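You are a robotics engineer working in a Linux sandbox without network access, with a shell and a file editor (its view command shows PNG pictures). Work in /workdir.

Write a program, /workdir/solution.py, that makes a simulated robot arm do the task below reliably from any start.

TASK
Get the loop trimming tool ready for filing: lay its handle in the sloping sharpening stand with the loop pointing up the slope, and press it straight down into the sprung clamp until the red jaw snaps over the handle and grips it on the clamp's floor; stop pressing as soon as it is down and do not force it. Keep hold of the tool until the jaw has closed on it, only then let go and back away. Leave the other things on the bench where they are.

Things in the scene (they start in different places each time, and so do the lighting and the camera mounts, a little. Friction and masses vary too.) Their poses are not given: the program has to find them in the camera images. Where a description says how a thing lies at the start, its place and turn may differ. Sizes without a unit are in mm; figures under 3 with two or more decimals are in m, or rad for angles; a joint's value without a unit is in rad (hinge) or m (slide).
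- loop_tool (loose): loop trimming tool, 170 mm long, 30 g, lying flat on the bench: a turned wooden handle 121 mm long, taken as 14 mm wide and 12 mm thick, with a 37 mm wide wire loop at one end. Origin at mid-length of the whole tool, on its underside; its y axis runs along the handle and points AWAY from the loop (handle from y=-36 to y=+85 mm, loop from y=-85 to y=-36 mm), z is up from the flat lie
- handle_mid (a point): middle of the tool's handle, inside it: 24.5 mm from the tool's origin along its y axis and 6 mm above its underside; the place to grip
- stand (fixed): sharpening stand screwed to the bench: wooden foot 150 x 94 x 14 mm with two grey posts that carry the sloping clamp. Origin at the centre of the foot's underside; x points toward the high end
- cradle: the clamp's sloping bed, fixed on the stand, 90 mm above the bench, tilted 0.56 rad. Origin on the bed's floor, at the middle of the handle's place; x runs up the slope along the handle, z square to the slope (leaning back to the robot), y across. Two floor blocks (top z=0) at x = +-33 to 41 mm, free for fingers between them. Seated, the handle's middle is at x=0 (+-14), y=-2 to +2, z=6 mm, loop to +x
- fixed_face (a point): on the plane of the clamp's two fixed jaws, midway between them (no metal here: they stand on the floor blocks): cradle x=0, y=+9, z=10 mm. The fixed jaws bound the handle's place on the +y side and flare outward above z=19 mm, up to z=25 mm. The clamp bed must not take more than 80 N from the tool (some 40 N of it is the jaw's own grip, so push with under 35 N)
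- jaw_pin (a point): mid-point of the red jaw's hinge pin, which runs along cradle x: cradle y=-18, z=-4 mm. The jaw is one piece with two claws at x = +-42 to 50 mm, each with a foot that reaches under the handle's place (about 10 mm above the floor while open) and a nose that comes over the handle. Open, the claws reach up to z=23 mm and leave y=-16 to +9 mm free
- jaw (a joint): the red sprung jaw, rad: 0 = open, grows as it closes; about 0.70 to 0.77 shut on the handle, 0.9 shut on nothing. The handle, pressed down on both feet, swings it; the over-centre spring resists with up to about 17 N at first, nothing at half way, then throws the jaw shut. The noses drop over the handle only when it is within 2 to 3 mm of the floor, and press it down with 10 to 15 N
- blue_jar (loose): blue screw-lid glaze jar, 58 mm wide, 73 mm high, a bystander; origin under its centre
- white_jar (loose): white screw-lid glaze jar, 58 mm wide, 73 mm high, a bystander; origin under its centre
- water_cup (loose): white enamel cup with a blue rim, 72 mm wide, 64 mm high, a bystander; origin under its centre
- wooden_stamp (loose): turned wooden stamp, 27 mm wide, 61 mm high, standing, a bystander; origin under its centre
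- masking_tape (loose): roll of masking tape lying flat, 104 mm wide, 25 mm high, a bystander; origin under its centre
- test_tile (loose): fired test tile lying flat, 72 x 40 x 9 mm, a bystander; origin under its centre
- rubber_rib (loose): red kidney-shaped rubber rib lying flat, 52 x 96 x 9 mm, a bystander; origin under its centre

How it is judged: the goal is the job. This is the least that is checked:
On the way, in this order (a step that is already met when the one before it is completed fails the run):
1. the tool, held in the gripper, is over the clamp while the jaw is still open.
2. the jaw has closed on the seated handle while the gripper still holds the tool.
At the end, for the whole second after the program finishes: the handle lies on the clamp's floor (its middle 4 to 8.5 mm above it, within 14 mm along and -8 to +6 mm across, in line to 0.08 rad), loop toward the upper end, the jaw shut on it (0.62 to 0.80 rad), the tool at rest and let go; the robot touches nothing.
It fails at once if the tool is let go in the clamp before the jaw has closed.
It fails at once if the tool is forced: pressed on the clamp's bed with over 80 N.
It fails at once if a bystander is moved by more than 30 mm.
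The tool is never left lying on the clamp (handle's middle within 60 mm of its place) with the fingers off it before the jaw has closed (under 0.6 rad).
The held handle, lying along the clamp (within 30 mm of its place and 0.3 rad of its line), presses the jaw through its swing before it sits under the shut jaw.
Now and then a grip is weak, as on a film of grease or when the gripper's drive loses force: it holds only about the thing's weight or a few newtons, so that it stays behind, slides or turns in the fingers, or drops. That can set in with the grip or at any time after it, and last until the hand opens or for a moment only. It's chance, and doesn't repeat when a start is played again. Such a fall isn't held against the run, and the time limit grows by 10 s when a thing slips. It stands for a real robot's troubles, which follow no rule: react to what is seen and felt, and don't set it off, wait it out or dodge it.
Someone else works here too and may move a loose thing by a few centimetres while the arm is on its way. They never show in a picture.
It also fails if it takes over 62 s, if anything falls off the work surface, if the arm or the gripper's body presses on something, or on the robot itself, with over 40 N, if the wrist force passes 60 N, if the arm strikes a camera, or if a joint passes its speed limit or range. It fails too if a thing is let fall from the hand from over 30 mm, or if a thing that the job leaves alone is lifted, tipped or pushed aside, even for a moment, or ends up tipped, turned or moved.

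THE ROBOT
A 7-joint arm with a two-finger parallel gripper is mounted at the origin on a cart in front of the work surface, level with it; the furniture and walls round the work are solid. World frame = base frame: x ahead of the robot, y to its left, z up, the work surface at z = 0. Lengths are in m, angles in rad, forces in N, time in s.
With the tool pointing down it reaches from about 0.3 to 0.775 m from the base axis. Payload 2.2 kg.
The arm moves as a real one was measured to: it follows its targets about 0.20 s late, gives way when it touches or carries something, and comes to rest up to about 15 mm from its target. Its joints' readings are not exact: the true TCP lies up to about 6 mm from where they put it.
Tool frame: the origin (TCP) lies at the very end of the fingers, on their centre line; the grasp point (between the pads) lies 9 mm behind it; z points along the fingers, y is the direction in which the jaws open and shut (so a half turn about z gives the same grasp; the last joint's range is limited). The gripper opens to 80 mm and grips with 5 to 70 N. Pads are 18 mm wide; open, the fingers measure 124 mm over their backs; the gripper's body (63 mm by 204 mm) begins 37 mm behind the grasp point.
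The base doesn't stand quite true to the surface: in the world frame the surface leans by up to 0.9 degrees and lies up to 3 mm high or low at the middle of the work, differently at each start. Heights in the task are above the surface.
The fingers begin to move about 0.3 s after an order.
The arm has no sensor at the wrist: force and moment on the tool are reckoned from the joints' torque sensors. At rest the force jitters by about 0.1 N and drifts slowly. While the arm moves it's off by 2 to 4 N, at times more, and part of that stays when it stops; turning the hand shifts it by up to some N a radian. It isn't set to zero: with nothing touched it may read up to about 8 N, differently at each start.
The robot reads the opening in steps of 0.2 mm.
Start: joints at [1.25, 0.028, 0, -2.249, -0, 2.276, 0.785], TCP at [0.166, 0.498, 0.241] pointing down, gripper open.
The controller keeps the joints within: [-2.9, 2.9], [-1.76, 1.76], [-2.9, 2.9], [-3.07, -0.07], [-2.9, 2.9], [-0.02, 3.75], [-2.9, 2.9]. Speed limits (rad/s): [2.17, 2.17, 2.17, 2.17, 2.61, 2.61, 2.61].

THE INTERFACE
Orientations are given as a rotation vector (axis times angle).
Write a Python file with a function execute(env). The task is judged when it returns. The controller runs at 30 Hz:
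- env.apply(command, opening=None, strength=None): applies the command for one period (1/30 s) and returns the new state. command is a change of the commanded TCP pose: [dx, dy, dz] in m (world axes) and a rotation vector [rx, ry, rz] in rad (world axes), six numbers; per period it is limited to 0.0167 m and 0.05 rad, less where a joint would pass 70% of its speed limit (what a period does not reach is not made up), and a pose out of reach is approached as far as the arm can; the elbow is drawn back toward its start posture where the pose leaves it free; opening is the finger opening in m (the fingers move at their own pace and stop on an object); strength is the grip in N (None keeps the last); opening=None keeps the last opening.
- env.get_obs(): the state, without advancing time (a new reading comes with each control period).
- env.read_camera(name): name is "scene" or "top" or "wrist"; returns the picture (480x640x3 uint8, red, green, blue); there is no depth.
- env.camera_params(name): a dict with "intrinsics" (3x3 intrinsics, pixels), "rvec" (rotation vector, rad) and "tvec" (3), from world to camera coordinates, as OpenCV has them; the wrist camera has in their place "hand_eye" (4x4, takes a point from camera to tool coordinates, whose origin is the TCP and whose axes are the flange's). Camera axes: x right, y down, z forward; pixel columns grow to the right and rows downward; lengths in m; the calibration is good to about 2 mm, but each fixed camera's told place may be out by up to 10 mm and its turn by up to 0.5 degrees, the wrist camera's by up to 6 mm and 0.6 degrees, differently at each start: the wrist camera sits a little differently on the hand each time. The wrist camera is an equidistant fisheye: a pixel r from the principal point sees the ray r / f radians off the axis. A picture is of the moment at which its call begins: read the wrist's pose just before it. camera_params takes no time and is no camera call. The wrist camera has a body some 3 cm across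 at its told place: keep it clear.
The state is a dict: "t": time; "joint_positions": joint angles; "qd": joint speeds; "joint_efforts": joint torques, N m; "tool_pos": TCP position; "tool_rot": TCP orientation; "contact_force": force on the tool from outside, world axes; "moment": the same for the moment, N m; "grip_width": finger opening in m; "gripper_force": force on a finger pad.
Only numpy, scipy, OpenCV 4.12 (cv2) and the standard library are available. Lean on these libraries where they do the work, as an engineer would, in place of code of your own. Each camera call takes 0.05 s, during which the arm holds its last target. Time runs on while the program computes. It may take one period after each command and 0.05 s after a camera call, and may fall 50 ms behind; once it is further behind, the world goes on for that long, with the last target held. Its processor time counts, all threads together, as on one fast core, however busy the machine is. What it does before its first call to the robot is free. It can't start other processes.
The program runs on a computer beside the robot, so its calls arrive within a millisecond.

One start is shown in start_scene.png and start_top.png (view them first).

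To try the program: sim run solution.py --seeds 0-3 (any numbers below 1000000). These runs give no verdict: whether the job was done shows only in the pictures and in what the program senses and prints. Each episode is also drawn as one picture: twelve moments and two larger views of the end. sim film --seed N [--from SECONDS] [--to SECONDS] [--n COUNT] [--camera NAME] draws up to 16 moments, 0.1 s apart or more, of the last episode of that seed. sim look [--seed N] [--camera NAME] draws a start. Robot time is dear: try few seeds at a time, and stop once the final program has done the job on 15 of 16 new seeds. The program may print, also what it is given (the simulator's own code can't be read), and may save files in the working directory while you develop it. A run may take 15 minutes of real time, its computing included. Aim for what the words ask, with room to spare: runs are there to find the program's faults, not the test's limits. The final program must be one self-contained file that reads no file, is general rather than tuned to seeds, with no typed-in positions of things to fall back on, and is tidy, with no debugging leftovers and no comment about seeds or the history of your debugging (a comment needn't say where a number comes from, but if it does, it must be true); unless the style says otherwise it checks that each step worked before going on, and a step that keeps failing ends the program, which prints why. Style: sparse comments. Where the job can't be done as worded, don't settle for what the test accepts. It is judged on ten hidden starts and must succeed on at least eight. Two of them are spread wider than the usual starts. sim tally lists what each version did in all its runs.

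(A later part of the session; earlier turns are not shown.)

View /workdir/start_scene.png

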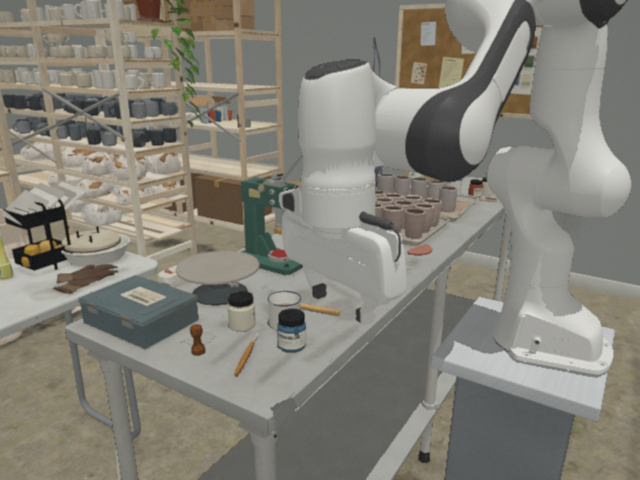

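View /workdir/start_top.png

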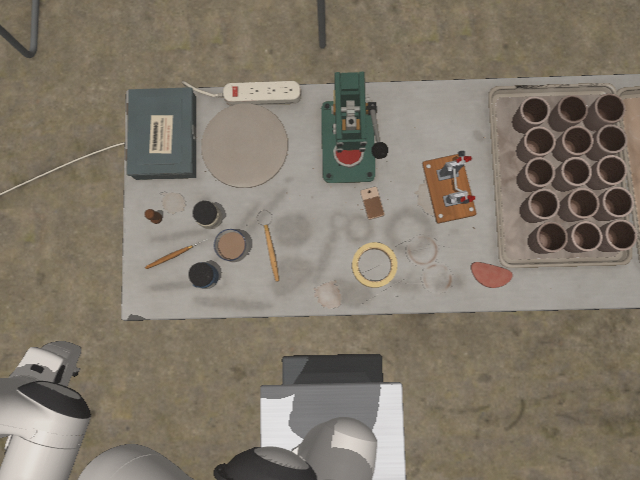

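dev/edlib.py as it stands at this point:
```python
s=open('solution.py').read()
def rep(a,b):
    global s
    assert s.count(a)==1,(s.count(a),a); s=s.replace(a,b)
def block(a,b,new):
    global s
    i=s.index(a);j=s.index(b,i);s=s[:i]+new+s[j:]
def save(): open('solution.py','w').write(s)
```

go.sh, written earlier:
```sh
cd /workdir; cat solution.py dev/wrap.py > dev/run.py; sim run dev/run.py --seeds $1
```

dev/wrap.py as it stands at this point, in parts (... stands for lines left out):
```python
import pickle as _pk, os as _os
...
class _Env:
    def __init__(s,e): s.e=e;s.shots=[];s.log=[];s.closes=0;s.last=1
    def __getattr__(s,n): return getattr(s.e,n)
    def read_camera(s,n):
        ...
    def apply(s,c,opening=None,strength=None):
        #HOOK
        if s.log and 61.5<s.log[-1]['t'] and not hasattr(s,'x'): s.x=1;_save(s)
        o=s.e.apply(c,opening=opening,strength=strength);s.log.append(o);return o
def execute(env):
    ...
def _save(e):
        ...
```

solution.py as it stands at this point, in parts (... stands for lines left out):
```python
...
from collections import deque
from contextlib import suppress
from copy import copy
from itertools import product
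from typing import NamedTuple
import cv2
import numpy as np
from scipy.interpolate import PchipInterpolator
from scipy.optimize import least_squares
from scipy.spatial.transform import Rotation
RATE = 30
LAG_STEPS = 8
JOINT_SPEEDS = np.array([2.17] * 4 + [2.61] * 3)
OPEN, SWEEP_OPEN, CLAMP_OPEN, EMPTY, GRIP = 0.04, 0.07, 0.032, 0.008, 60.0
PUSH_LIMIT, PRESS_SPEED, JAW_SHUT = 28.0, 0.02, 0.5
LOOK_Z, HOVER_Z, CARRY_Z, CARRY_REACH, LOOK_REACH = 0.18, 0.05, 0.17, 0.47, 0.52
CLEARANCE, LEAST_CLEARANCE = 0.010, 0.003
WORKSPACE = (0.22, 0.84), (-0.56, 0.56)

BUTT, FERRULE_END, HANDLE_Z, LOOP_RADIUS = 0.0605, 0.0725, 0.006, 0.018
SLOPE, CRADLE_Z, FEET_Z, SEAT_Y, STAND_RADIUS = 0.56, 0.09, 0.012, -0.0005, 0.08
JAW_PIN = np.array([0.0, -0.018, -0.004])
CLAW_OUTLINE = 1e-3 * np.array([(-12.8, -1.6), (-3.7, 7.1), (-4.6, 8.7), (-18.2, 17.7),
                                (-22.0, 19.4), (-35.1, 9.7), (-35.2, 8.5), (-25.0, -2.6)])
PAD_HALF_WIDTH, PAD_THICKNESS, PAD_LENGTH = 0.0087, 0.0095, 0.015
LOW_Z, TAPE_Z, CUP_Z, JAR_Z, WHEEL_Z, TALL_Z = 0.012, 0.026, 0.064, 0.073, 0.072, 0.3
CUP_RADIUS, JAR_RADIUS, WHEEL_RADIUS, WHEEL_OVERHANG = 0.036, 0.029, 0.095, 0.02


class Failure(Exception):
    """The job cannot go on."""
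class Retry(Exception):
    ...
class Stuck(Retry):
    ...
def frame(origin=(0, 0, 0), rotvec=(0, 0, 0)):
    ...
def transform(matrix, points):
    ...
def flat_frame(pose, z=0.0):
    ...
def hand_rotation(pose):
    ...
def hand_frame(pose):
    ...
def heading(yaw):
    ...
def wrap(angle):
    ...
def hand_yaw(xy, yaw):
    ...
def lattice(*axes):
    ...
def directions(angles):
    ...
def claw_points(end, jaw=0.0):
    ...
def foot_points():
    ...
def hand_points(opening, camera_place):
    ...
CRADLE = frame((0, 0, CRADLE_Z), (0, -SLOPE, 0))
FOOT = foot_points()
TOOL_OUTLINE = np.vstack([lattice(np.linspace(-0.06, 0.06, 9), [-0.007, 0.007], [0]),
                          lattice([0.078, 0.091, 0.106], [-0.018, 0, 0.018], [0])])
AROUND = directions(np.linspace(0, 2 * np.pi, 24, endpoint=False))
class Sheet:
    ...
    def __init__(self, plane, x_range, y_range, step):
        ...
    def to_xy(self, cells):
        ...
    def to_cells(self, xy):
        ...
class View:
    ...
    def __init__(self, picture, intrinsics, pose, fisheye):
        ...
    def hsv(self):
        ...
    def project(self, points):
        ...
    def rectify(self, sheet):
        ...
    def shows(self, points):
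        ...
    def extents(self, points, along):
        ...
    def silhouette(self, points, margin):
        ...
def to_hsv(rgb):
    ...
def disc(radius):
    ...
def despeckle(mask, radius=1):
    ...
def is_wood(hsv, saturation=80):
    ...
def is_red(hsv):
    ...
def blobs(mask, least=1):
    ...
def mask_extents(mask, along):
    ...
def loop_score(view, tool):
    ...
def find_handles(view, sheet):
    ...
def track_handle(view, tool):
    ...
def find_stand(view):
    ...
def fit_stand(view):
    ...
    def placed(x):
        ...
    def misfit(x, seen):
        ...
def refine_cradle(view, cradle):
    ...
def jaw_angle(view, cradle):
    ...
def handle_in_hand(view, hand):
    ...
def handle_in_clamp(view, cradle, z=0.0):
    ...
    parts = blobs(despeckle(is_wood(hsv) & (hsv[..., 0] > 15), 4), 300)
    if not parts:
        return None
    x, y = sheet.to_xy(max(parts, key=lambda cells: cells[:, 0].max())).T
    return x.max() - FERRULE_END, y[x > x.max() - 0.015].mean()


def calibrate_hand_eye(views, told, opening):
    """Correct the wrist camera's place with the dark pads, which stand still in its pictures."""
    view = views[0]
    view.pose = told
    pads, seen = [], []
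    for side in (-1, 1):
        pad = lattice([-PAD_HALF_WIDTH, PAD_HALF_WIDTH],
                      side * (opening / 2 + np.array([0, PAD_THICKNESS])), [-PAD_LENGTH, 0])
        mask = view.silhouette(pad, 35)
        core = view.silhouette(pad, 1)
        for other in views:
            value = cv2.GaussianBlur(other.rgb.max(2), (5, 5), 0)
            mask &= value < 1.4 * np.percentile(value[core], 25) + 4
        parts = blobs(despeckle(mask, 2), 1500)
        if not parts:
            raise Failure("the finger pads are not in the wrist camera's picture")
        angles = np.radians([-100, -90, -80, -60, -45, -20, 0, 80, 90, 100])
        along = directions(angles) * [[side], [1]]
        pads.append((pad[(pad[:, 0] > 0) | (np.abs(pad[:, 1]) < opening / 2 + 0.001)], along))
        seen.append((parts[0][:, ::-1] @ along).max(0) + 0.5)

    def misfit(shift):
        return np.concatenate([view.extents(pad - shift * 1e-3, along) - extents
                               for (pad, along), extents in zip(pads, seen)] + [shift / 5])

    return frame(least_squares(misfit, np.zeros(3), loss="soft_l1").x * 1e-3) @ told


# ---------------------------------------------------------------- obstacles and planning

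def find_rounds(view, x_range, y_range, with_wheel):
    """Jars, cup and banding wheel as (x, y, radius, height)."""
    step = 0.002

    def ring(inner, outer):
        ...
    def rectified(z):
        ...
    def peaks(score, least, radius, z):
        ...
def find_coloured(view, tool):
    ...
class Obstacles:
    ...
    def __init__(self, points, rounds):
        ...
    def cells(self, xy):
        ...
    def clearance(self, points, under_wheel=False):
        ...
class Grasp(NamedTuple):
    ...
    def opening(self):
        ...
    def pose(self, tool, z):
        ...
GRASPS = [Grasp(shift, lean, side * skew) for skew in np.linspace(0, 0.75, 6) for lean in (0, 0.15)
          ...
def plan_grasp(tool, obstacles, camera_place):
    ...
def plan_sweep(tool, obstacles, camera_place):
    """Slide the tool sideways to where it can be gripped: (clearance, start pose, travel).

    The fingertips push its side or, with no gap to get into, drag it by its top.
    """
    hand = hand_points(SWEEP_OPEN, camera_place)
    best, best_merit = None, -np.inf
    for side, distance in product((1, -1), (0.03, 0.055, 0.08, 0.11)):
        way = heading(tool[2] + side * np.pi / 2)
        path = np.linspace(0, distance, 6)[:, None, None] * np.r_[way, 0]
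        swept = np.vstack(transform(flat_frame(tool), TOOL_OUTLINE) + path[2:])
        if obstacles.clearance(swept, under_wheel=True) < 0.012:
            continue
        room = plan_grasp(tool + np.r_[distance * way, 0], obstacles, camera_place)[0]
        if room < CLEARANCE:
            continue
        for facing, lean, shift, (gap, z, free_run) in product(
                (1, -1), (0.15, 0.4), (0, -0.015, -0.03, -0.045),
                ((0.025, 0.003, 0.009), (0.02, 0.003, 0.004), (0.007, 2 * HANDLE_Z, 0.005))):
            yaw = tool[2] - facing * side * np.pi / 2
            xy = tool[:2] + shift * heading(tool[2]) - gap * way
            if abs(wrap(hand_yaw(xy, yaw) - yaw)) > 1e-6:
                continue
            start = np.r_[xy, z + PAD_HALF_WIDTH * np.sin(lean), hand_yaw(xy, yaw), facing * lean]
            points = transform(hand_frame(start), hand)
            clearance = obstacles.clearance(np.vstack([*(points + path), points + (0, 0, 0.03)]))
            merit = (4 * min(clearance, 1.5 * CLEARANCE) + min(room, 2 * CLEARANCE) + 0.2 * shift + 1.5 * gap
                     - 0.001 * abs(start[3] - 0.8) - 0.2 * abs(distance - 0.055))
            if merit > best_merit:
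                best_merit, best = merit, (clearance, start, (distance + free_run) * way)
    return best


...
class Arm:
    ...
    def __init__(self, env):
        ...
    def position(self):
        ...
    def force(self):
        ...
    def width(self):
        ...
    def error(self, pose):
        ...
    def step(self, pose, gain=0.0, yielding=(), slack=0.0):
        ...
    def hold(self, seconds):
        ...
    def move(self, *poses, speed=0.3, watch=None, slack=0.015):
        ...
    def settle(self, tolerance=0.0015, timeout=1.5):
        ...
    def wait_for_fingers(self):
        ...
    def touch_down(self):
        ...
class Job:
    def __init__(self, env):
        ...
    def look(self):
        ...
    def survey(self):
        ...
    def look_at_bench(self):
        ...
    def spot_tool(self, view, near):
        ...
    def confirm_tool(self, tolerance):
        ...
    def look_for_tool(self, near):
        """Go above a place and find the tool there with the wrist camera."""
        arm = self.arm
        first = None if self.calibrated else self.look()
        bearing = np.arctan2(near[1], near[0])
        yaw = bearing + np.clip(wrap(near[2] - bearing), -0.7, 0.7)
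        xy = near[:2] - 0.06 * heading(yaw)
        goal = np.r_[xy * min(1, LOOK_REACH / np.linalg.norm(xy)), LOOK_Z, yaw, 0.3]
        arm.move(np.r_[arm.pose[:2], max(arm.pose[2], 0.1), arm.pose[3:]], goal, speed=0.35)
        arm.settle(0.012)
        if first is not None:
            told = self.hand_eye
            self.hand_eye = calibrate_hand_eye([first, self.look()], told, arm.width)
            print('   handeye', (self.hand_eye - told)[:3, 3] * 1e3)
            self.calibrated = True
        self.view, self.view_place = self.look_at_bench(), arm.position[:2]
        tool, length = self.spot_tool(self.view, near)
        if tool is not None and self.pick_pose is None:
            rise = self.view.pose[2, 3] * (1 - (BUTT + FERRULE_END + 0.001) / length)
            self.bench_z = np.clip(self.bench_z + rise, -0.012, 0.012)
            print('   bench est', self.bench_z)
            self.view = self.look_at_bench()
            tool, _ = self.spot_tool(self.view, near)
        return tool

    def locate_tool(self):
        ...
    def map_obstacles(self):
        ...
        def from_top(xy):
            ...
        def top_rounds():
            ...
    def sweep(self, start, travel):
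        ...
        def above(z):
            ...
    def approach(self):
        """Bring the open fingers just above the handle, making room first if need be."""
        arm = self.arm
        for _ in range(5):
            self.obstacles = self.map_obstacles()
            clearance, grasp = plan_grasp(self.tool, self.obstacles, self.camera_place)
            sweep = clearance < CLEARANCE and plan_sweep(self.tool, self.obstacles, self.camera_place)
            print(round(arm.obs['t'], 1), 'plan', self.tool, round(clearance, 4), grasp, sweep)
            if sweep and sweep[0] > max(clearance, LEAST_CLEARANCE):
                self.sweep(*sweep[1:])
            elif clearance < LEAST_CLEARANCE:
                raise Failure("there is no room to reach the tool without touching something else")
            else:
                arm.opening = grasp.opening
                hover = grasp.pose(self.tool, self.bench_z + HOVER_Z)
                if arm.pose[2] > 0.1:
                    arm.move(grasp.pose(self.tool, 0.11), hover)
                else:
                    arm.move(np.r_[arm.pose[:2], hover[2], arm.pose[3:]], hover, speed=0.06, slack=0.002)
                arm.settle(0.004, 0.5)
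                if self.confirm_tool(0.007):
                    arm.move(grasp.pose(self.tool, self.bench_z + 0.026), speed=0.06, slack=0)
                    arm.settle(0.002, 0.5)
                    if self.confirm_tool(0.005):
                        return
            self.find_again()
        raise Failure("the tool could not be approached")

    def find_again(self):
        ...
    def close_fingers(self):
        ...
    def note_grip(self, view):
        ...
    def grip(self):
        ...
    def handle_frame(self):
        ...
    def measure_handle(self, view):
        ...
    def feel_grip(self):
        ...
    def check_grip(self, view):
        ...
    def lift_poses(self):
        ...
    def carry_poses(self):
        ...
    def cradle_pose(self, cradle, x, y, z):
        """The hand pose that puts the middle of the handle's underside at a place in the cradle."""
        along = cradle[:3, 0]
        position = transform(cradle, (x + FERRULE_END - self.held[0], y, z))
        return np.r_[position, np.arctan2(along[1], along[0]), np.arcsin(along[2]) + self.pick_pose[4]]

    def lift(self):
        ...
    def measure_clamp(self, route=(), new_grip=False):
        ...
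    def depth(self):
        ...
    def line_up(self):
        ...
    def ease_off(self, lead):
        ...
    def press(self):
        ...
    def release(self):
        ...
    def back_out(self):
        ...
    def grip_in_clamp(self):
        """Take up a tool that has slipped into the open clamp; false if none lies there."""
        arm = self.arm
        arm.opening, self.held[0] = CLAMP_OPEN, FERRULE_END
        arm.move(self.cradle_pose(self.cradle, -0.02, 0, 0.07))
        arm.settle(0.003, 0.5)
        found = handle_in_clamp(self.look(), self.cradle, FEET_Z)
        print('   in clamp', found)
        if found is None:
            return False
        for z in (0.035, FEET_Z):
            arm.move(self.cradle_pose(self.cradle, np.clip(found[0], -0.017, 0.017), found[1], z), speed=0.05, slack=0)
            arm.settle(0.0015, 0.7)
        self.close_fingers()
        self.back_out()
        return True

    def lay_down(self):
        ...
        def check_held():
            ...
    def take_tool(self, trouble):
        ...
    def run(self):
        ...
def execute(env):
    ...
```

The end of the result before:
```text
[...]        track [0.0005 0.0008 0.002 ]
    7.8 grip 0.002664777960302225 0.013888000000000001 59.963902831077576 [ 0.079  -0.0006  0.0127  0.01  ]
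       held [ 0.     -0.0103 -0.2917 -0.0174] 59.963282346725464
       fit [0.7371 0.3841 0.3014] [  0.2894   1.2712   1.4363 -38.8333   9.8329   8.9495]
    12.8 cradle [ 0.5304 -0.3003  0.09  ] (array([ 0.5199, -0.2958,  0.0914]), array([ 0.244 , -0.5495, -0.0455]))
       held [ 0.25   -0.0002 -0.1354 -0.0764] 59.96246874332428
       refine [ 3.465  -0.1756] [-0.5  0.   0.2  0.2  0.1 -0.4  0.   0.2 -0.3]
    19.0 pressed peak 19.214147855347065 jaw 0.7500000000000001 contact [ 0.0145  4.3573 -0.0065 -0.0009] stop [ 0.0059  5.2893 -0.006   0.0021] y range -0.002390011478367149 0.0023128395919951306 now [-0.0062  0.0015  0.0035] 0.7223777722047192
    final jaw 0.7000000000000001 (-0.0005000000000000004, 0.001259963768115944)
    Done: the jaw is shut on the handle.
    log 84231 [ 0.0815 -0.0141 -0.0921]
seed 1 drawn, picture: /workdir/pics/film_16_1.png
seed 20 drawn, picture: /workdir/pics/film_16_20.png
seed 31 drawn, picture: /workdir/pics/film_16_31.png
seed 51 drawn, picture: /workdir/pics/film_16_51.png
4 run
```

```bash
cd /workdir; cat > dev/replay.py <<'E'
import sys;sys.path.insert(0,'/workdir')
from solution import *
import pickle
np.set_printoptions(precision=4,suppress=True,linewidth=190,legacy='1.25')
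d=pickle.load(open(f'd/r{sys.argv[1]}.pkl','rb'))
class E:
    i=0
    def get_obs(s):return d['shots'][s.i][1]
    def read_camera(s,n):s.i+=1;return d['shots'][s.i-1][2]
    def camera_params(s,n):return d['p'][n]
Arm.move=Arm.settle=lambda *a,**k:None
j=Job(E());j.arm.obs=dict(d['shots'][2][1]);j.locate_tool() if 0 else None
place=j.survey()[0];j.tool=j.look_for_tool(place) if len(d['shots'])>5 else None
if j.tool is None:
    d['shots'].append(d['shots'][-1]);j.tool=j.look_for_tool(place)
j.top_points=find_coloured(j.top,place);j.top_turn=j.tool[2]-place[2];ob=j.map_obstacles()
J=np.zeros(ob.sheet.shape+(3,),'uint8')
for z,m in ob.maps.items():J[m==0]={.012:(255,255,255),.026:(0,255,255),.064:(255,0,0),.073:(0,0,255),.072:(0,255,0),.3:(255,0,255)}[z]
J[ob.cells(transform(flat_frame(j.tool),TOOL_OUTLINE)[:,:2])]=(0,160,255)
t=j.tool;way=heading(t[2]-np.pi/2)
for lean in (.4,.6):
  for sh in(-.03,-.045,-.055):
    st=np.r_[t[:2]+sh*heading(t[2])-.007*way,.015,t[2]+np.pi/2,lean];P=transform(hand_frame(st),hand_points(.07,j.camera_place))
    print(lean,sh,{z:round(float(np.hypot(m[ob.cells(P[:,:2])],np.maximum(P[:,2]-z,0)).min()),4) for z,m in ob.maps.items()})
cv2.imwrite('m.png',np.hstack([cv2.resize(J[::-1,::-1][:,50:400],(542,480),interpolation=0),j.view.rgb[...,::-1]]))
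E
python3 dev/replay.py 74742
```

View /workdir/m.png

```text
   handeye [ 1.5352 -2.0993 -2.3218]
   spot [(0.27, array([0.5131, 0.2036, 0.0861]), 0.1398), (0.03, array([ 0.525 ,  0.2046, -3.0555]), 0.1398)]
   bench est 0.012
   spot [(0.29, array([0.5125, 0.2035, 0.0872]), 0.133), (0.07, array([ 0.5244,  0.2045, -3.0544]), 0.133)]
   obst [[0.476, 0.255, 0.029, 0.073], [0.584, 0.255, 0.029, 0.073], [0.376, 0.239, 0.036, 0.064]] [[-0.0025, -0.0058], [-0.0026, -0.0038], [0.0069, -0.0036]] [-0.0025 -0.0038] 0.03780520459488053
0.4 -0.03 {0.064: 0.0056, 0.073: 0.002, 0.3: 0.1586, 0.072: 0.016, 0.012: 0.0276, 0.026: 0.0789}
0.4 -0.045 {0.064: 0.0056, 0.073: 0.0064, 0.3: 0.1634, 0.072: 0.0316, 0.012: 0.0214, 0.026: 0.0659}
0.4 -0.055 {0.064: 0.0056, 0.073: 0.01, 0.3: 0.1674, 0.072: 0.042, 0.012: 0.0195, 0.026: 0.0568}
0.6 -0.03 {0.064: 0.0099, 0.073: 0.012, 0.3: 0.1482, 0.072: 0.0164, 0.012: 0.0291, 0.026: 0.0777}
0.6 -0.045 {0.064: 0.0099, 0.073: 0.0152, 0.3: 0.1554, 0.072: 0.0304, 0.012: 0.0234, 0.026: 0.0634}
0.6 -0.055 {0.064: 0.009, 0.073: 0.0152, 0.3: 0.1574, 0.072: 0.0408, 0.012: 0.0212, 0.026: 0.0535}
```

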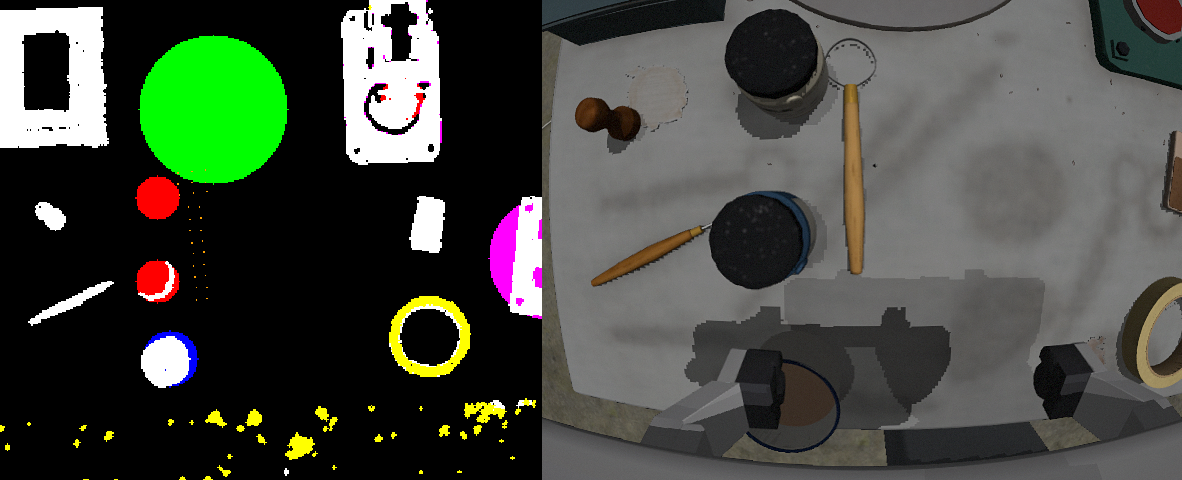

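```bash
cd /workdir; cat > dev/ed8.py <<'E'
from edlib import *
rep("(1, -1), (0.15, 0.4), (0,","(1, -1), (0.15, 0.4, 0.6), (0,")
rep("+ 0.2 * shift + 1.5 * gap\n","+ 0.2 * shift + gap\n")
rep("- 0.001 * abs(start[3] - 0.8)","- 0.005 * lean - 0.001 * abs(start[3] - 0.8)")
rep("if merit > best_merit:","if clearance > LEAST_CLEARANCE and merit > best_merit:")
rep("sweep[0] > max(clearance, LEAST_CLEARANCE)","sweep[0] > clearance")
save()
E
PYTHONPATH=dev python3 dev/ed8.py; bash dev/go.sh 31,41,32,39 | grep -v -e "  spot" -e "  fit" -e refine -e "bench est"
```

```text
seed 31: ran (36.6 s, 0.17 s of it while the program computed)
  peaks (forces smoothed over 0.04 s; joint_speed as a share of its limit): {'wrist_N': 21.48, 'joint_speed': 0.7}; upsets: ['loop_tool was moved 18 mm at 1.7 s']
  printed:
       handeye [ 1.5352 -2.0993 -2.3218]
       obst [[0.476, 0.255, 0.029, 0.073], [0.584, 0.255, 0.029, 0.073], [0.376, 0.239, 0.036, 0.064]] [[0.0006, -0.0216], [0.0005, -0.0196], [0.01, -0.0194]] [-0.0019 -0.0037] 0.03780520459488068
    2.3 plan [0.5125 0.2035 0.0872] 0.0 Grasp(shift=0, lean=0, skew=0.0) (0.01126129658466298, array([0.482 , 0.2079, 0.0169, 1.658 , 0.6   ]), array([ 0.0074, -0.0847]))
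       sweep track [-0.0465  0.0001 -0.0203]
       obst [[0.476, 0.252, 0.029, 0.073], [0.582, 0.25, 0.029, 0.073], [0.372, 0.232, 0.036, 0.064]] [[0.0015, -0.0051], [-0.0006, -0.0052], [0.0069, -0.0069]] [-0.0003 -0.0089] 0.03780520459488068
    15.0 plan [ 0.5242  0.122  -0.2572] 0.0144 Grasp(shift=-0.008, lean=0.15, skew=-0.15) False
       track [-0.0035 -0.0016  0.0031]
       track [-0.0005  0.0003  0.0022]
    20.3 grip 0.004853719007824395 0.013888000000000001 60.05201783777011 [0.0783 0.0028 0.0136 0.0105]
       held [ 0.      0.0114  0.0729 -0.0278] 59.998242259025574
    25.5 cradle [ 0.4918 -0.2581  0.09  ] (array([ 0.4866, -0.2606,  0.0996]), array([-0.0951, -0.5924, -0.0412]))
       held [ 0.     -0.008  -0.2656 -0.2118] 59.99758780002594
    32.7 pressed peak 20.478964341596644 jaw 0.7500000000000001 contact [ 0.0111  4.4649 -0.0058 -0.0006] stop [ 0.0033  6.8834 -0.0048  0.003 ] y range -0.001187983359934558 0.002986875620581808 now [-0.0048  0.0043  0.0004] 2.3550355641006195
    final jaw 0.7000000000000001 (0.0005000000000000004, -0.00024150268336314672)
    Done: the jaw is shut on the handle.
    log 74742 [ 0.0815 -0.0141 -0.0921]
seed 41: ran (33.99 s, 0.23 s of it while the program computed)
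  peaks (forces smoothed over 0.04 s; joint_speed as a share of its limit): {'wrist_N': 25.61, 'joint_speed': 0.66}; upsets: ['loop_tool was moved 15 mm at 1.5 s']
  printed:
       handeye [-2.7268 -0.0769  4.9438]
       obst [[0.365, 0.175, 0.029, 0.073], [0.481, 0.245, 0.029, 0.073], [0.327, 0.253, 0.036, 0.064], [0.327, 0.319, 0.036, 0.064], [0.385, 0.285, 0.036, 0.064]] [[0.0202, -0.0017], [0.0146, -0.0021], [0.0203, -0.0085]] [ 0.0202 -0.0021] 0.03556345152245477
    2.2 plan [0.5072 0.1633 0.4935] 0.0056 Grasp(shift=0, lean=0.15, skew=0.6) (0.014387600123882294, array([0.4689, 0.1711, 0.0079, 2.0643, 0.6   ]), array([ 0.0303, -0.0564]))
       sweep track [-0.0345 -0.0001 -0.0597]
       obst [[0.369, 0.171, 0.029, 0.073], [0.483, 0.237, 0.029, 0.073]] [[0.0061, -0.0025], [-0.0015, -0.0069]] [ 0.0225 -0.0068] 0.03556345152245477
    14.5 plan [0.5368 0.1069 0.4779] 0.0172 Grasp(shift=-0.008, lean=0.15, skew=0.3) False
       track [0.0005 0.0038 0.0053]
       track [ 0.0005  0.0011 -0.0013]
    19.2 grip 0.0044123904675386055 0.013888000000000001 59.9088191986084 [ 0.0772 -0.0005  0.0127  0.0098]
       held [0.     0.0129 0.0573 0.1076] 59.90343689918518
    23.8 cradle [ 0.5239 -0.2563  0.09  ] (array([ 0.5095, -0.2575,  0.0946]), array([ 0.2656, -0.5441, -0.0571]))
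       held [ 0.      0.0004 -0.2188 -0.0486] 59.90192234516144
    30.1 pressed peak 20.026552895647555 jaw 0.775 contact [ 0.0133  4.5615 -0.0047 -0.0006] stop [ 0.0059  5.1004 -0.0042  0.0025] y range -0.002100720720121796 0.002536052794066046 now [-0.0044  0.0018  0.0024] -0.34512052385125624
    final jaw 0.675 (-0.0005000000000000004, 0.0007841726618705053)
    Done: the jaw is shut on the handle.
    log 45862 [ 0.0815 -0.0141 -0.0921]
seed 32: ran (23.78 s, 0.1 s of it while the program computed)
  peaks (forces smoothed over 0.04 s; joint_speed as a share of its limit): {'wrist_N': 25.22, 'joint_speed': 0.7}
  printed:
       handeye [0.5117 0.3705 2.6477]
       obst [[0.411, 0.253, 0.029, 0.073], [0.539, 0.133, 0.029, 0.073]] [[-0.0019, -0.0046], [-0.0018, -0.0026]] [ 0.0052 -0.0151] 0.03173451890873835
    2.2 plan [0.463  0.1885 0.2073] 0.004 Grasp(shift=0.008, lean=0, skew=-0.3) None
       track [-0.0005 -0.0046  0.0023]
       track [-0.0005  0.     -0.0003]
    7.7 grip 0.0032315294667642647 0.013888000000000001 59.995726346969604 [0.063  0.0002 0.0121 0.01  ]
       held [ 0.25   -0.016  -0.0313 -0.0521] 59.99553322792053
    12.9 cradle [ 0.5637 -0.2292  0.09  ] (array([ 0.5581, -0.2361,  0.0928]), array([ 0.2558, -0.5582, -0.0286]))
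       held [ 0.     -0.0889  0.0625 -0.1111] 59.99603033065796
    19.9 pressed peak 22.126506048358916 jaw 0.7500000000000001 contact [ 0.0124  4.3774  0.0099 -0.0007] stop [0.0063 9.4748 0.0105 0.0012] y range -0.003009336977649213 0.001226747084942359 now [0.0101 0.0021 0.0015] 1.0022415413697336
    final jaw 0.7000000000000001 (0.0, 0.001225688073394497)
    Done: the jaw is shut on the handle.
    log 32670 [ 0.0815 -0.0141 -0.0921]
seed 39: ran (35.73 s, 0.19 s of it while the program computed)
  peaks (forces smoothed over 0.04 s; joint_speed as a share of its limit): {'wrist_N': 21.18, 'joint_speed': 0.71}
  printed:
       handeye [-1.3624 -3.1814 -0.3983]
       obst [[0.486, 0.262, 0.029, 0.073], [0.582, 0.28, 0.029, 0.073], [0.384, 0.264, 0.036, 0.064]] [[-0.0011, -0.0037], [-0.0024, -0.0056], [0.003, -0.0035]] [0.0029 0.0059] 0.039824054417186616
    2.8 plan [ 0.4937  0.1803 -0.2515] 0.006 Grasp(shift=0, lean=0, skew=-0.6) (0.015121915441031378, array([0.4809, 0.1908, 0.0169, 1.3193, 0.6   ]), array([-0.0149, -0.0581]))
       sweep track [-0.0355 -0.0076 -0.0143]
       obst [[0.483, 0.261, 0.029, 0.073], [0.577, 0.277, 0.029, 0.073], [0.379, 0.263, 0.036, 0.064]] [[-0.001, -0.0017], [-0.0043, -0.0056], [0.0012, -0.0015]] [0.002  0.0041] 0.039824054417186616
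    15.5 plan [ 0.479   0.1211 -0.2558] 0.024 Grasp(shift=0.008, lean=0, skew=-0.3) False
       track [ 0.0005 -0.0037  0.0002]
       track [-0.0005 -0.0002 -0.0026]
    21.0 grip 0.005002350561648494 0.013888000000000001 59.94787931442261 [ 0.0643 -0.0004  0.0123  0.0101]
       held [ 0.     -0.0052 -0.0208  0.0174] 59.937506318092346
    26.0 cradle [ 0.4906 -0.2033  0.09  ] (array([ 0.4899, -0.2082,  0.0947]), array([-0.0706, -0.5851, -0.0254]))
       held [ 0.     -0.0836  0.0208 -0.1215] 59.937729835510254
    31.8 pressed peak 21.573955068322938 jaw 0.7000000000000001 contact [ 0.0125  5.8698  0.0085 -0.0006] stop [0.0066 8.5607 0.0089 0.0007] y range -0.0015269086904765306 0.0007189129162346874 now [0.0083 0.0003 0.0019] 4.860821171410915
    final jaw 0.675 (-0.0005000000000000004, -0.0008099099099099081)
    Done: the jaw is shut on the handle.
    log 96461 [ 0.0815 -0.0141 -0.0921]
seed 31 drawn, picture: /workdir/pics/film_20_31.png
seed 32 drawn, picture: /workdir/pics/film_20_32.png
seed 39 drawn, picture: /workdir/pics/film_20_39.png
seed 41 drawn, picture: /workdir/pics/film_20_41.png
4 run
```

```bash
cd /workdir; cat > dev/t6.py <<'E'
import sys;sys.path.insert(0,'/workdir')
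from solution import *
import pickle,glob
np.set_printoptions(precision=1,suppress=True)
out=[]
for f in sorted(glob.glob('d/r*.pkl')):
    d=pickle.load(open(f,'rb'));w=d['p']['wrist'];V=[View(d['shots'][k][2],w['intrinsics'],w['hand_eye'],True) for k in (1,2)]
    he=calibrate_hand_eye(V,w['hand_eye'],.0806);v=V[0];v.pose=he;row=[]
    for V_ in V:
        J=(255*(V_.rgb[...,::-1]/255.)**.5).astype('uint8').copy()
        for side in(-1,1):
            for u in v.project(lattice([-PAD_HALF_WIDTH,PAD_HALF_WIDTH],side*(.0403+np.array([0,PAD_THICKNESS])),[-PAD_LENGTH,0])):cv2.circle(J,tuple(np.rint(u).astype(int).tolist()),1,(0,255,0),-1)
        row.append(J[335:475,130:590])
    print(f,(he-w['hand_eye'])[:3,3]*1e3);out.append(np.hstack(row))
while len(out)%2:out.append(out[0]*0)
cv2.imwrite('m.png',np.vstack([np.hstack(out[k:k+2]) for k in range(0,len(out),2)]))
E
python3 dev/t6.py; sim film --seed 31 --from 6 --to 14 --n 12 --camera wrist
```

View /workdir/m.png

View /workdir/pics/film_20_31.png

```text
d/r2341.pkl [ 1.1 -2.7  2.8]
d/r23872.pkl [ 5.7 -0.9  0.6]
d/r32670.pkl [0.9 0.3 2.3]
d/r39004.pkl [ 0.5  1.  -5.5]
d/r45862.pkl [-2.4 -0.1  4.6]
d/r51180.pkl [-0.1 -0.7 -3.7]
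d/r52054.pkl [3.2 3.4 2.1]
d/r74742.pkl [ 2.7 -1.8 -3.3]
d/r84231.pkl [ 0.2 -0.9  3.4]
d/r86308.pkl [ 4.  -2.9  3.1]
d/r88294.pkl [ 0.3 -0.8  3.5]
d/r96461.pkl [-1.  -3.3 -0.8]
picture: /workdir/pics/part_3_31.png
```

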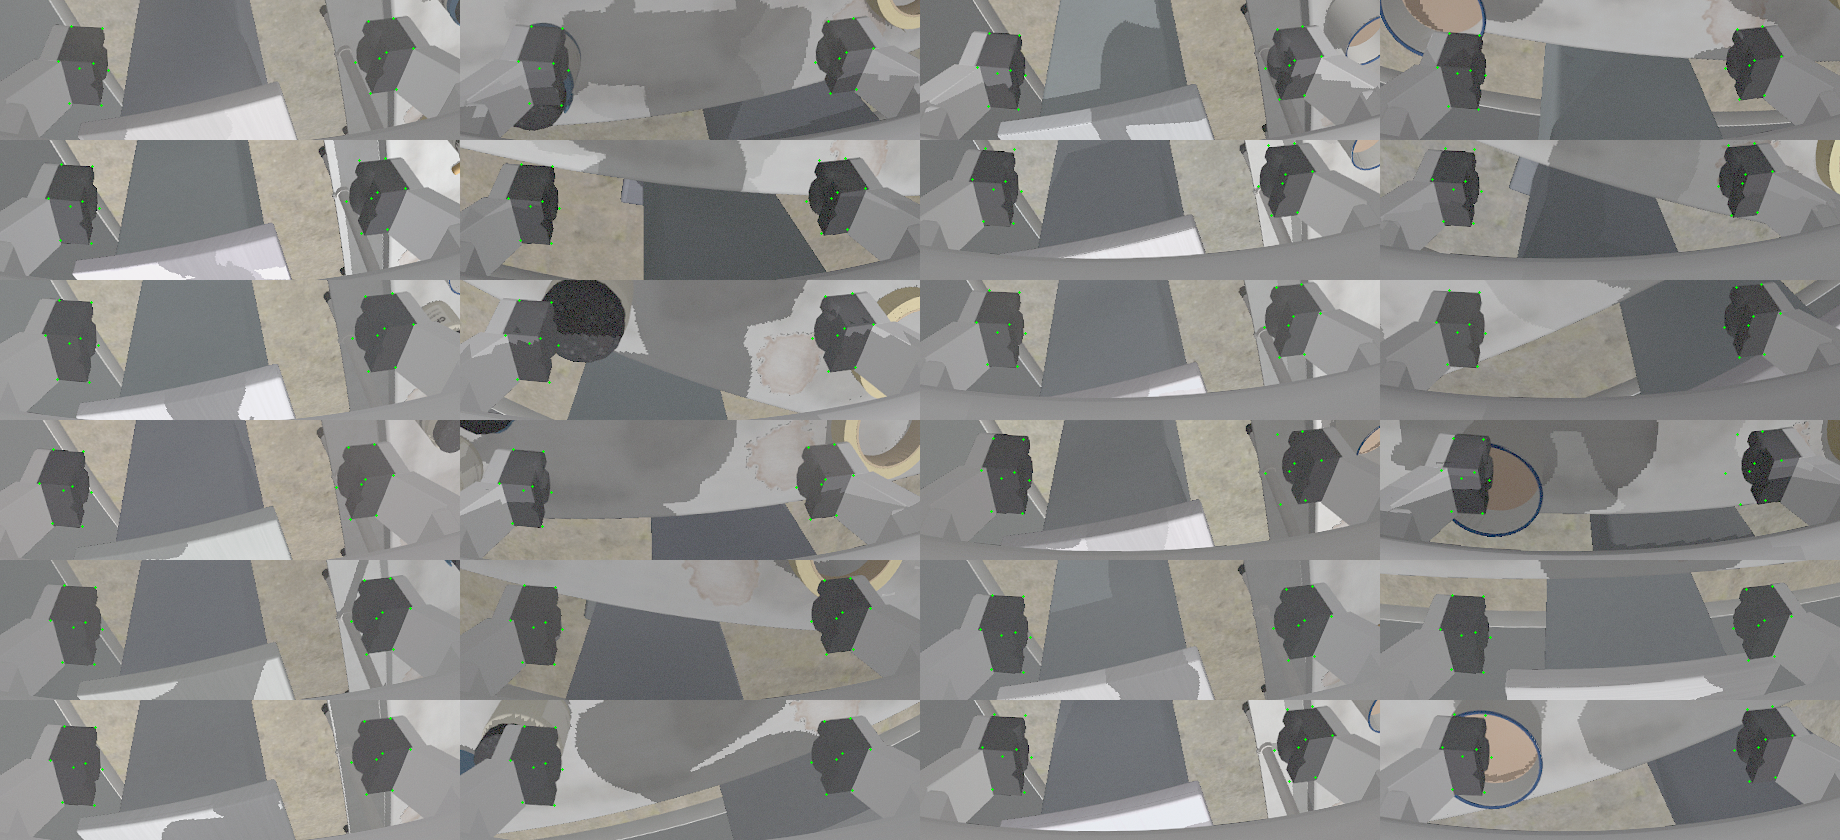

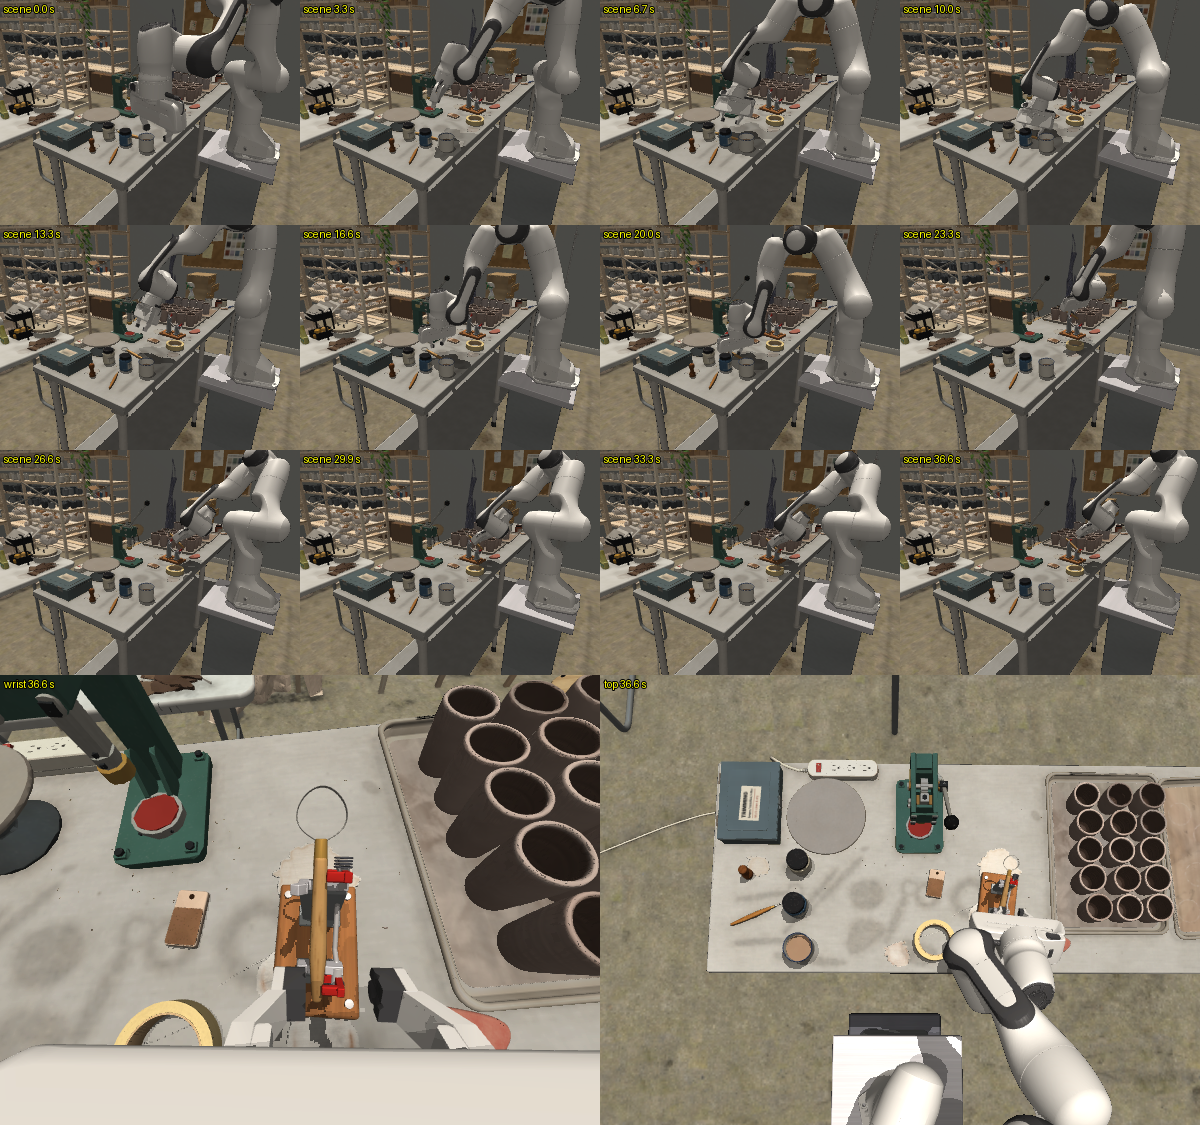

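```bash
cd /workdir; cat > dev/ed9.py <<'E'
from edlib import *
block("def calibrate_hand_eye","# ---------------------------------------------------------------- obstacles",'''def calibrate_hand_eye(views, told, opening):
    """Correct the wrist camera's place so that the dark pads' edges fall where they are seen."""
    inner, outer = opening / 2 + 0.001, opening / 2 + PAD_THICKNESS
    edges = [(lattice([PAD_HALF_WIDTH], np.linspace(inner, outer - 0.001, 5), [0]), (0, 0, 1)),
             (lattice([PAD_HALF_WIDTH], [outer], np.linspace(0.001 - PAD_LENGTH, -0.001, 10)), (0, 1, 0)),
             (lattice([-PAD_HALF_WIDTH], np.linspace(inner, outer - 0.003, 5), [-PAD_LENGTH]), (-1, 0, 0))]
    points = np.vstack([edge * (1, side, 1) for edge, _ in edges for side in (1, -1)])
    outward = np.vstack([np.tile(way, (len(edge), 1)) * (1, side, 1) for edge, way in edges for side in (1, -1)])
    shades = [np.log(cv2.GaussianBlur(view.rgb.max(2).astype(np.float32), (0, 0), 1) + 5) for view in views]
    camera = copy(views[0])
    camera.pose = told
    best = np.zeros(3)
    for reach, step in ((0.007, 0.001), (0.0012, 0.0003)):
        shifts = best + lattice(*[np.arange(-reach, reach + step / 2, step)] * 3)
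        light, dark = (camera.project(np.vstack(points + sign * step * outward - shifts[:, None]))
                       .reshape(len(shifts), -1, 2).astype(np.float32) for sign in (1, -1))
        contrast = sum((cv2.remap(shade, light, None, cv2.INTER_LINEAR)
                        - cv2.remap(shade, dark, None, cv2.INTER_LINEAR)).clip(-0.4, 0.4) for shade in shades)
        best = shifts[contrast.mean(1).argmax()]
    return frame(best) @ told


''')
rep("(x + FERRULE_END - self.held[0], y, z)","(x + FERRULE_END - self.held[0], y + self.held[1], z)")
rep("arm.opening, self.held[0] = CLAMP_OPEN, FERRULE_END","arm.opening, self.held[:2] = CLAMP_OPEN, (FERRULE_END, 0)")
rep("SEAT_Y, STAND_RADIUS = 0.56, 0.09, 0.012, -0.0005,","SEAT_Y, STAND_RADIUS = 0.56, 0.09, 0.012, 0.0,")
save()
E
PYTHONPATH=dev python3 dev/ed9.py; time python3 dev/t6.py
```

View /workdir/m.png

```text
d/r2341.pkl [ 0.  -2.6  3.7]
d/r23872.pkl [ 4.9 -1.   1.4]
d/r32670.pkl [-0.3  0.3  4.3]
d/r39004.pkl [-0.4  1.3 -3.3]
d/r45862.pkl [-4.   0.   6.3]
d/r51180.pkl [-1.  -0.6 -2.4]
d/r52054.pkl [2.3 3.4 3. ]
d/r74742.pkl [-3.  -4.4  2.6]
d/r84231.pkl [-0.6 -0.7  4.3]
d/r86308.pkl [ 3.  -2.7  4. ]
d/r88294.pkl [-0.6 -0.7  4.3]
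d/r96461.pkl [-2.3 -3.3  1.7]

real	0m1.143s
user	0m3.814s
sys	0m0.132s
```

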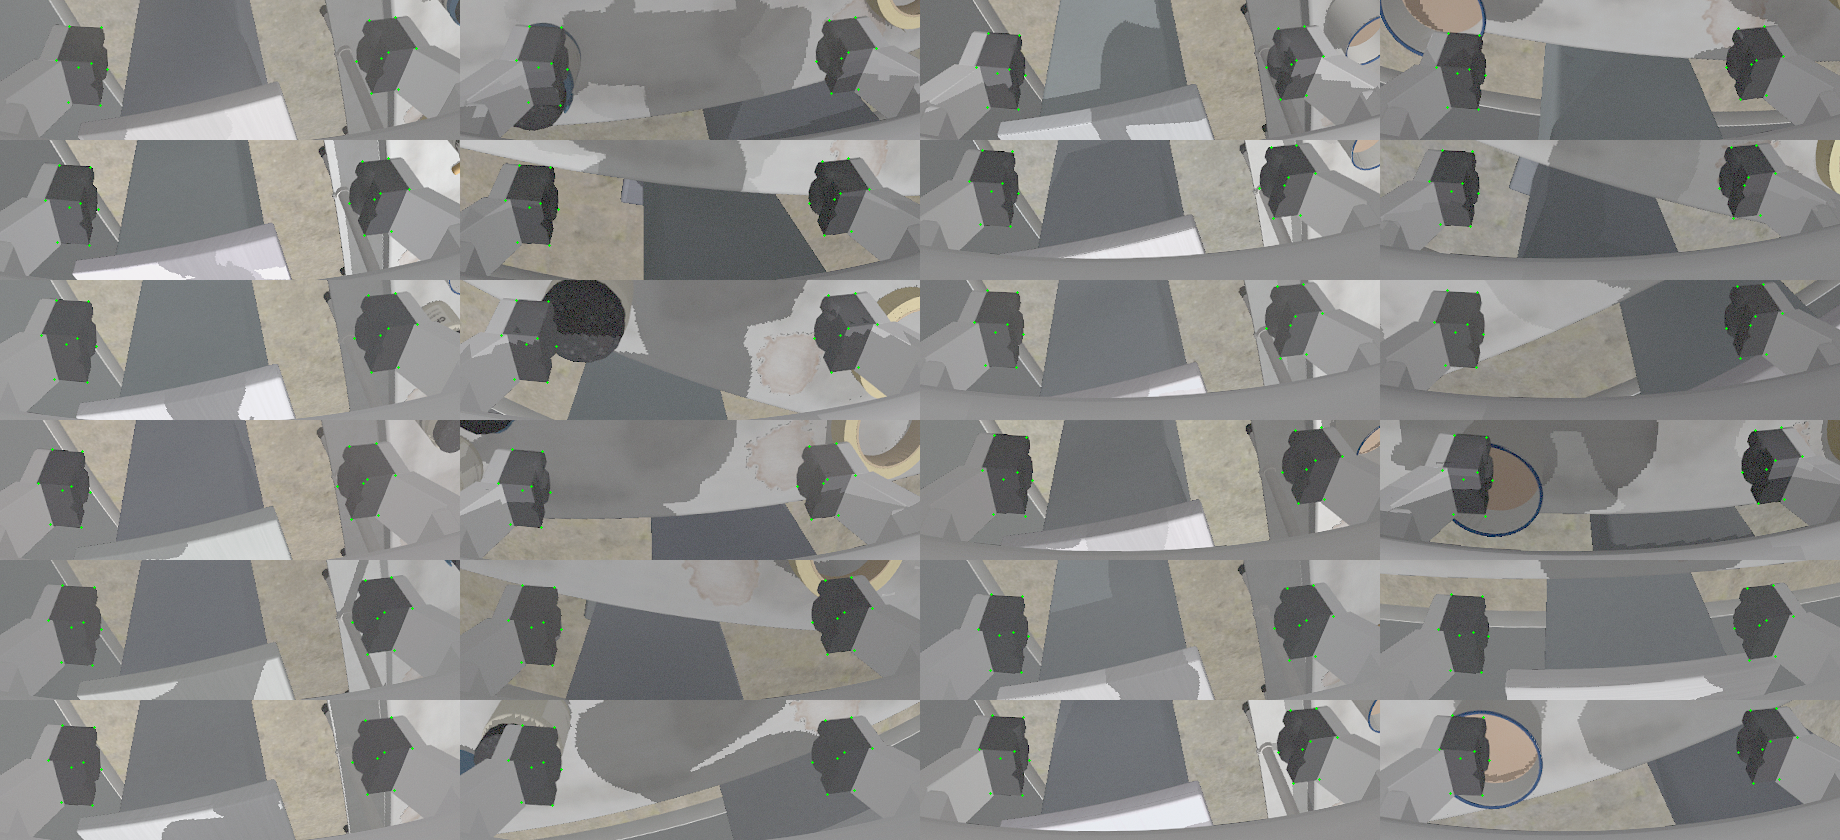

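```bash
cd /workdir; cat > dev/ed10.py <<'E'
from edlib import *
rep("points = np.vstack([edge * (1, side, 1) for edge, _ in edges for side in (1, -1)])","points = np.vstack([edge * (1, side, 1) for edge, _ in edges for side in (1, -1)]) - (0, 0, PAD_SETBACK)")
rep("PAD_LENGTH = 0.0087, 0.0095, 0.015","PAD_LENGTH, PAD_SETBACK = 0.0087, 0.0095, 0.015, 0.002")
rep("FERRULE_END + 0.001) / length","FERRULE_END + 0.0017) / length")
save()
E
PYTHONPATH=dev python3 dev/ed10.py
cat > dev/hook.py <<'E'
_J={}
_init=Job.__init__
def _i(s,e): _J['j']=s;_init(s,e)
Job.__init__=_i
def _hook(s,opening,strength):
    j=_J['j'];t=s.log[-1]['t'] if s.log else 0
    if 't0' not in _J and opening==0 and j.arm.width>.009:
        if MODE in('grease','clamp') and j.cradle is not None and j.depth()<.017 and j.arm.pose[4]>.4:_J['t0']=t
        if MODE=='carry' and j.arm.position[1]<-.02 and j.arm.position[2]>.1:_J['t0']=t
        if 't0' in _J: print('INJECT',t)
    if 't0' in _J and 'over' not in _J:
        if MODE=='grease':
            if opening>0:_J['over']=1
            return opening,5.,True
        if t-_J['t0']<.3:return .02,strength,False
    return opening,strength,False
E
cat > dev/inj.sh <<'E'
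cd /workdir; (cat solution.py; echo "MODE='$1'"; cat dev/hook.py; sed 's/        #HOOK/        opening,strength,fake=_hook(s,opening,strength)/; s/s.log.append(o);return o/s.log.append(o);return dict(o,gripper_force=60.) if fake else o/' dev/wrap.py) > dev/inj.py; sim run dev/inj.py --seeds $2 | grep -v -e "  fit" -e refine -e "bench est" -e obst -e handeye
E
bash dev/inj.sh grease 10; bash dev/inj.sh clamp 14; bash dev/inj.sh carry 17
```

```text
seed 10: ran (49.85 s, 0.08 s of it while the program computed)
  peaks (forces smoothed over 0.04 s; joint_speed as a share of its limit): {'wrist_N': 24.73, 'joint_speed': 0.69}
  printed:
       spot [(0.28, array([0.465 , 0.0335, 0.0363]), 0.1372), (0.05, array([ 0.477 ,  0.0339, -3.1053]), 0.1372)]
       spot [(0.29, array([0.464 , 0.0336, 0.0366]), 0.1352), (0.05, array([ 0.476 ,  0.0341, -3.105 ]), 0.1352)]
    2.6 plan [0.464  0.0336 0.0366] 0.02 Grasp(shift=0, lean=0, skew=0.0) False
       track [-0.0015 -0.0032  0.0013]
       track [-0.0005  0.0004 -0.0013]
    7.6 grip 0.0034002388576057294 0.013888000000000001 60.109488741671555 [ 0.0703 -0.0001  0.0124  0.0101]
       held [ 0.      0.0052  0.0104 -0.0035] 59.99770224094391
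    12.2 cradle [ 0.5209 -0.2661  0.09  ] (array([ 0.5154, -0.2757,  0.0902]), array([-0.0476, -0.5482, -0.0263]))
    13.1 cradle [ 0.5154 -0.2757  0.0902] (array([ 0.5143, -0.2755,  0.0891]), array([-0.0468, -0.5431, -0.0311]))
       held [ 0.     -0.0149  0.0833 -0.1389] 59.99878942966461
    INJECT 16.6833
    18.5 pressed peak 12.020650654821084 jaw 0.0 contact [ 0.0092  7.0307  0.0026 -0.0003] stop [ 0.0029 11.3883  0.0032  0.0008] y range -0.0012165823452900126 0.0008964672327591294 now [0.0032 0.0005 0.0017] 9.835804570449985
    19.8 pressed peak 11.523580468982985 jaw 0.024999999999999994 contact [ 0.0092  7.0307  0.0026 -0.0003] stop [-0.     10.9038  0.0031  0.0005] y range -0.0012165823452900126 0.0008964672327591294 now [ 0.0031  0.0006 -0.0021] 9.134337050422472
    20.9 pressed peak 11.836897831591523 jaw 0.024999999999999994 contact [ 0.0092  7.0307  0.0026 -0.0003] stop [-0.0027  3.1843  0.0029  0.0013] y range -0.0012165823452900126 0.0012544455213806815 now [ 0.0012  0.0033 -0.0072] 9.550004149787322
    At 20.9 s the jaw did not close.
    23.7 cradle [ 0.5186 -0.2763  0.0917] (array([ 0.5157, -0.2761,  0.0906]), array([-0.0489, -0.5549, -0.0265]))
       held [-4.4225  2.1558  2.7396  1.6667] 60.0
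    At 23.7 s the tool has slipped in the fingers.
    30.3 plan [0.4619 0.0304 0.038 ] 0.02 Grasp(shift=0, lean=0, skew=0.0) False
       track [ 0.0005 -0.0034 -0.0183]
       track [-0.0005  0.      0.0076]
    35.2 grip 0.0035089794904980924 0.011904000000000001 59.99986946582794 [0.069  0.0001 0.0125 0.0103]
       held [-0.25    0.0026  0.0052  0.1944] 59.99941170215607
    39.8 cradle [ 0.5157 -0.2761  0.0906] (array([ 0.5151, -0.2758,  0.0897]), array([-0.0488, -0.5472, -0.0301]))
       held [ 0.     -0.0368  0.0417 -0.0868] 60.00084578990936
    45.9 pressed peak 19.50495866294355 jaw 0.775 contact [ 0.0111  6.5531  0.0036 -0.0001] stop [0.0041 7.205  0.0042 0.0027] y range -0.0007946597568943281 0.00272910269764981 now [0.0044 0.0029 0.0003] 9.335023658360488
    final jaw 0.7500000000000001 (0.0010000000000000009, 0.0023880994671403215)
    Done: the jaw is shut on the handle.
    log 10056 [ 0.0815 -0.0141 -0.0921]
seed 10 drawn, picture: /workdir/pics/film_21_10.png
1 run
seed 14: ran (37.23 s, 0.14 s of it while the program computed)
  peaks (forces smoothed over 0.04 s; joint_speed as a share of its limit): {'wrist_N': 14.61, 'joint_speed': 0.69}
  printed:
       spot [(0.27, array([0.4769, 0.0939, 0.2237]), 0.1368), (0.02, array([ 0.4886,  0.0966, -2.9179]), 0.1368)]
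       spot [(0.27, array([0.4763, 0.0942, 0.2243]), 0.1344), (0.03, array([ 0.488 ,  0.0969, -2.9173]), 0.1344)]
    2.4 plan [0.4763 0.0942 0.2243] 0.0292 Grasp(shift=0, lean=0, skew=0.0) False
       track [-0.0025 -0.0023 -0.0003]
       track [-0.0005  0.0005  0.0015]
    7.4 grip 0.0014109466587361244 0.013888000000000001 59.98204708099365 [ 0.07   -0.0001  0.0127  0.0102]
       held [ 0.     -0.0262 -0.0521  0.0174] 59.97995674610138
    12.2 cradle [ 0.5935 -0.2589  0.09  ] (array([ 0.5849, -0.2626,  0.0936]), array([-0.1479, -0.5725, -0.0412]))
       held [ 0.      0.0104  0.0833 -0.2604] 59.97977435588837
    INJECT 16.4667
    At 16.8 s the grip has gone weak.
       in clamp None
    25.7 plan [0.4734 0.0909 0.224 ] 0.028 Grasp(shift=0, lean=0, skew=0.0) False
       track None
       spot []
       spot [(0.03, array([ 0.45  ,  0.3755, -1.1175]), 0.1166), (0.01, array([0.4552, 0.3647, 2.0241]), 0.1166)]
       spot [(0.03, array([0.4542, 0.3719, 2.0329]), 0.118), (0.01, array([ 0.4489,  0.3826, -1.1087]), 0.118)]
    Stopped: the loop tool is not to be seen lying free on the bench.
    log 56303 [ 0.0815 -0.0141 -0.0921]
seed 14 drawn, picture: /workdir/pics/film_22_14.png
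1 run
seed 17: ran (13.77 s, 0.13 s of it while the program computed)
  peaks (forces smoothed over 0.04 s; joint_speed as a share of its limit): {'wrist_N': 15.01, 'joint_speed': 0.68}
  printed:
       spot [(0.26, array([0.4316, 0.0902, 0.1815]), 0.1384), (0.02, array([ 0.4434,  0.0924, -2.96  ]), 0.1384)]
       spot [(0.27, array([0.4305, 0.0906, 0.1816]), 0.1343), (0.01, array([ 0.4423,  0.0928, -2.96  ]), 0.1343)]
    2.4 plan [0.4305 0.0906 0.1816] 0.0304 Grasp(shift=0, lean=0, skew=0.0) False
       track [-0.0025 -0.0011  0.0035]
       track [0.0005 0.0008 0.0005]
    7.3 grip 0.0034528568253135404 0.013888000000000001 60.01224625036343 [0.0708 0.0002 0.0127 0.0102]
       held [0.     0.0234 0.0885 0.1285] 59.99167263507843
    INJECT 9.7917
    At 10.1 s the grip has gone weak.
       spot [(0.27, array([ 0.4964, -0.2494,  1.2168]), 0.1357), (0.02, array([ 0.5005, -0.2382, -1.9248]), 0.1357)]
    12.4 plan [ 0.4964 -0.2494  1.2168] 0.0 Grasp(shift=0, lean=0, skew=0.0) None
    Stopped: there is no room to reach the tool without touching something else.
    log 31394 [ 0.0815 -0.0141 -0.0921]
seed 17 drawn, picture: /workdir/pics/film_23_17.png
1 run
```

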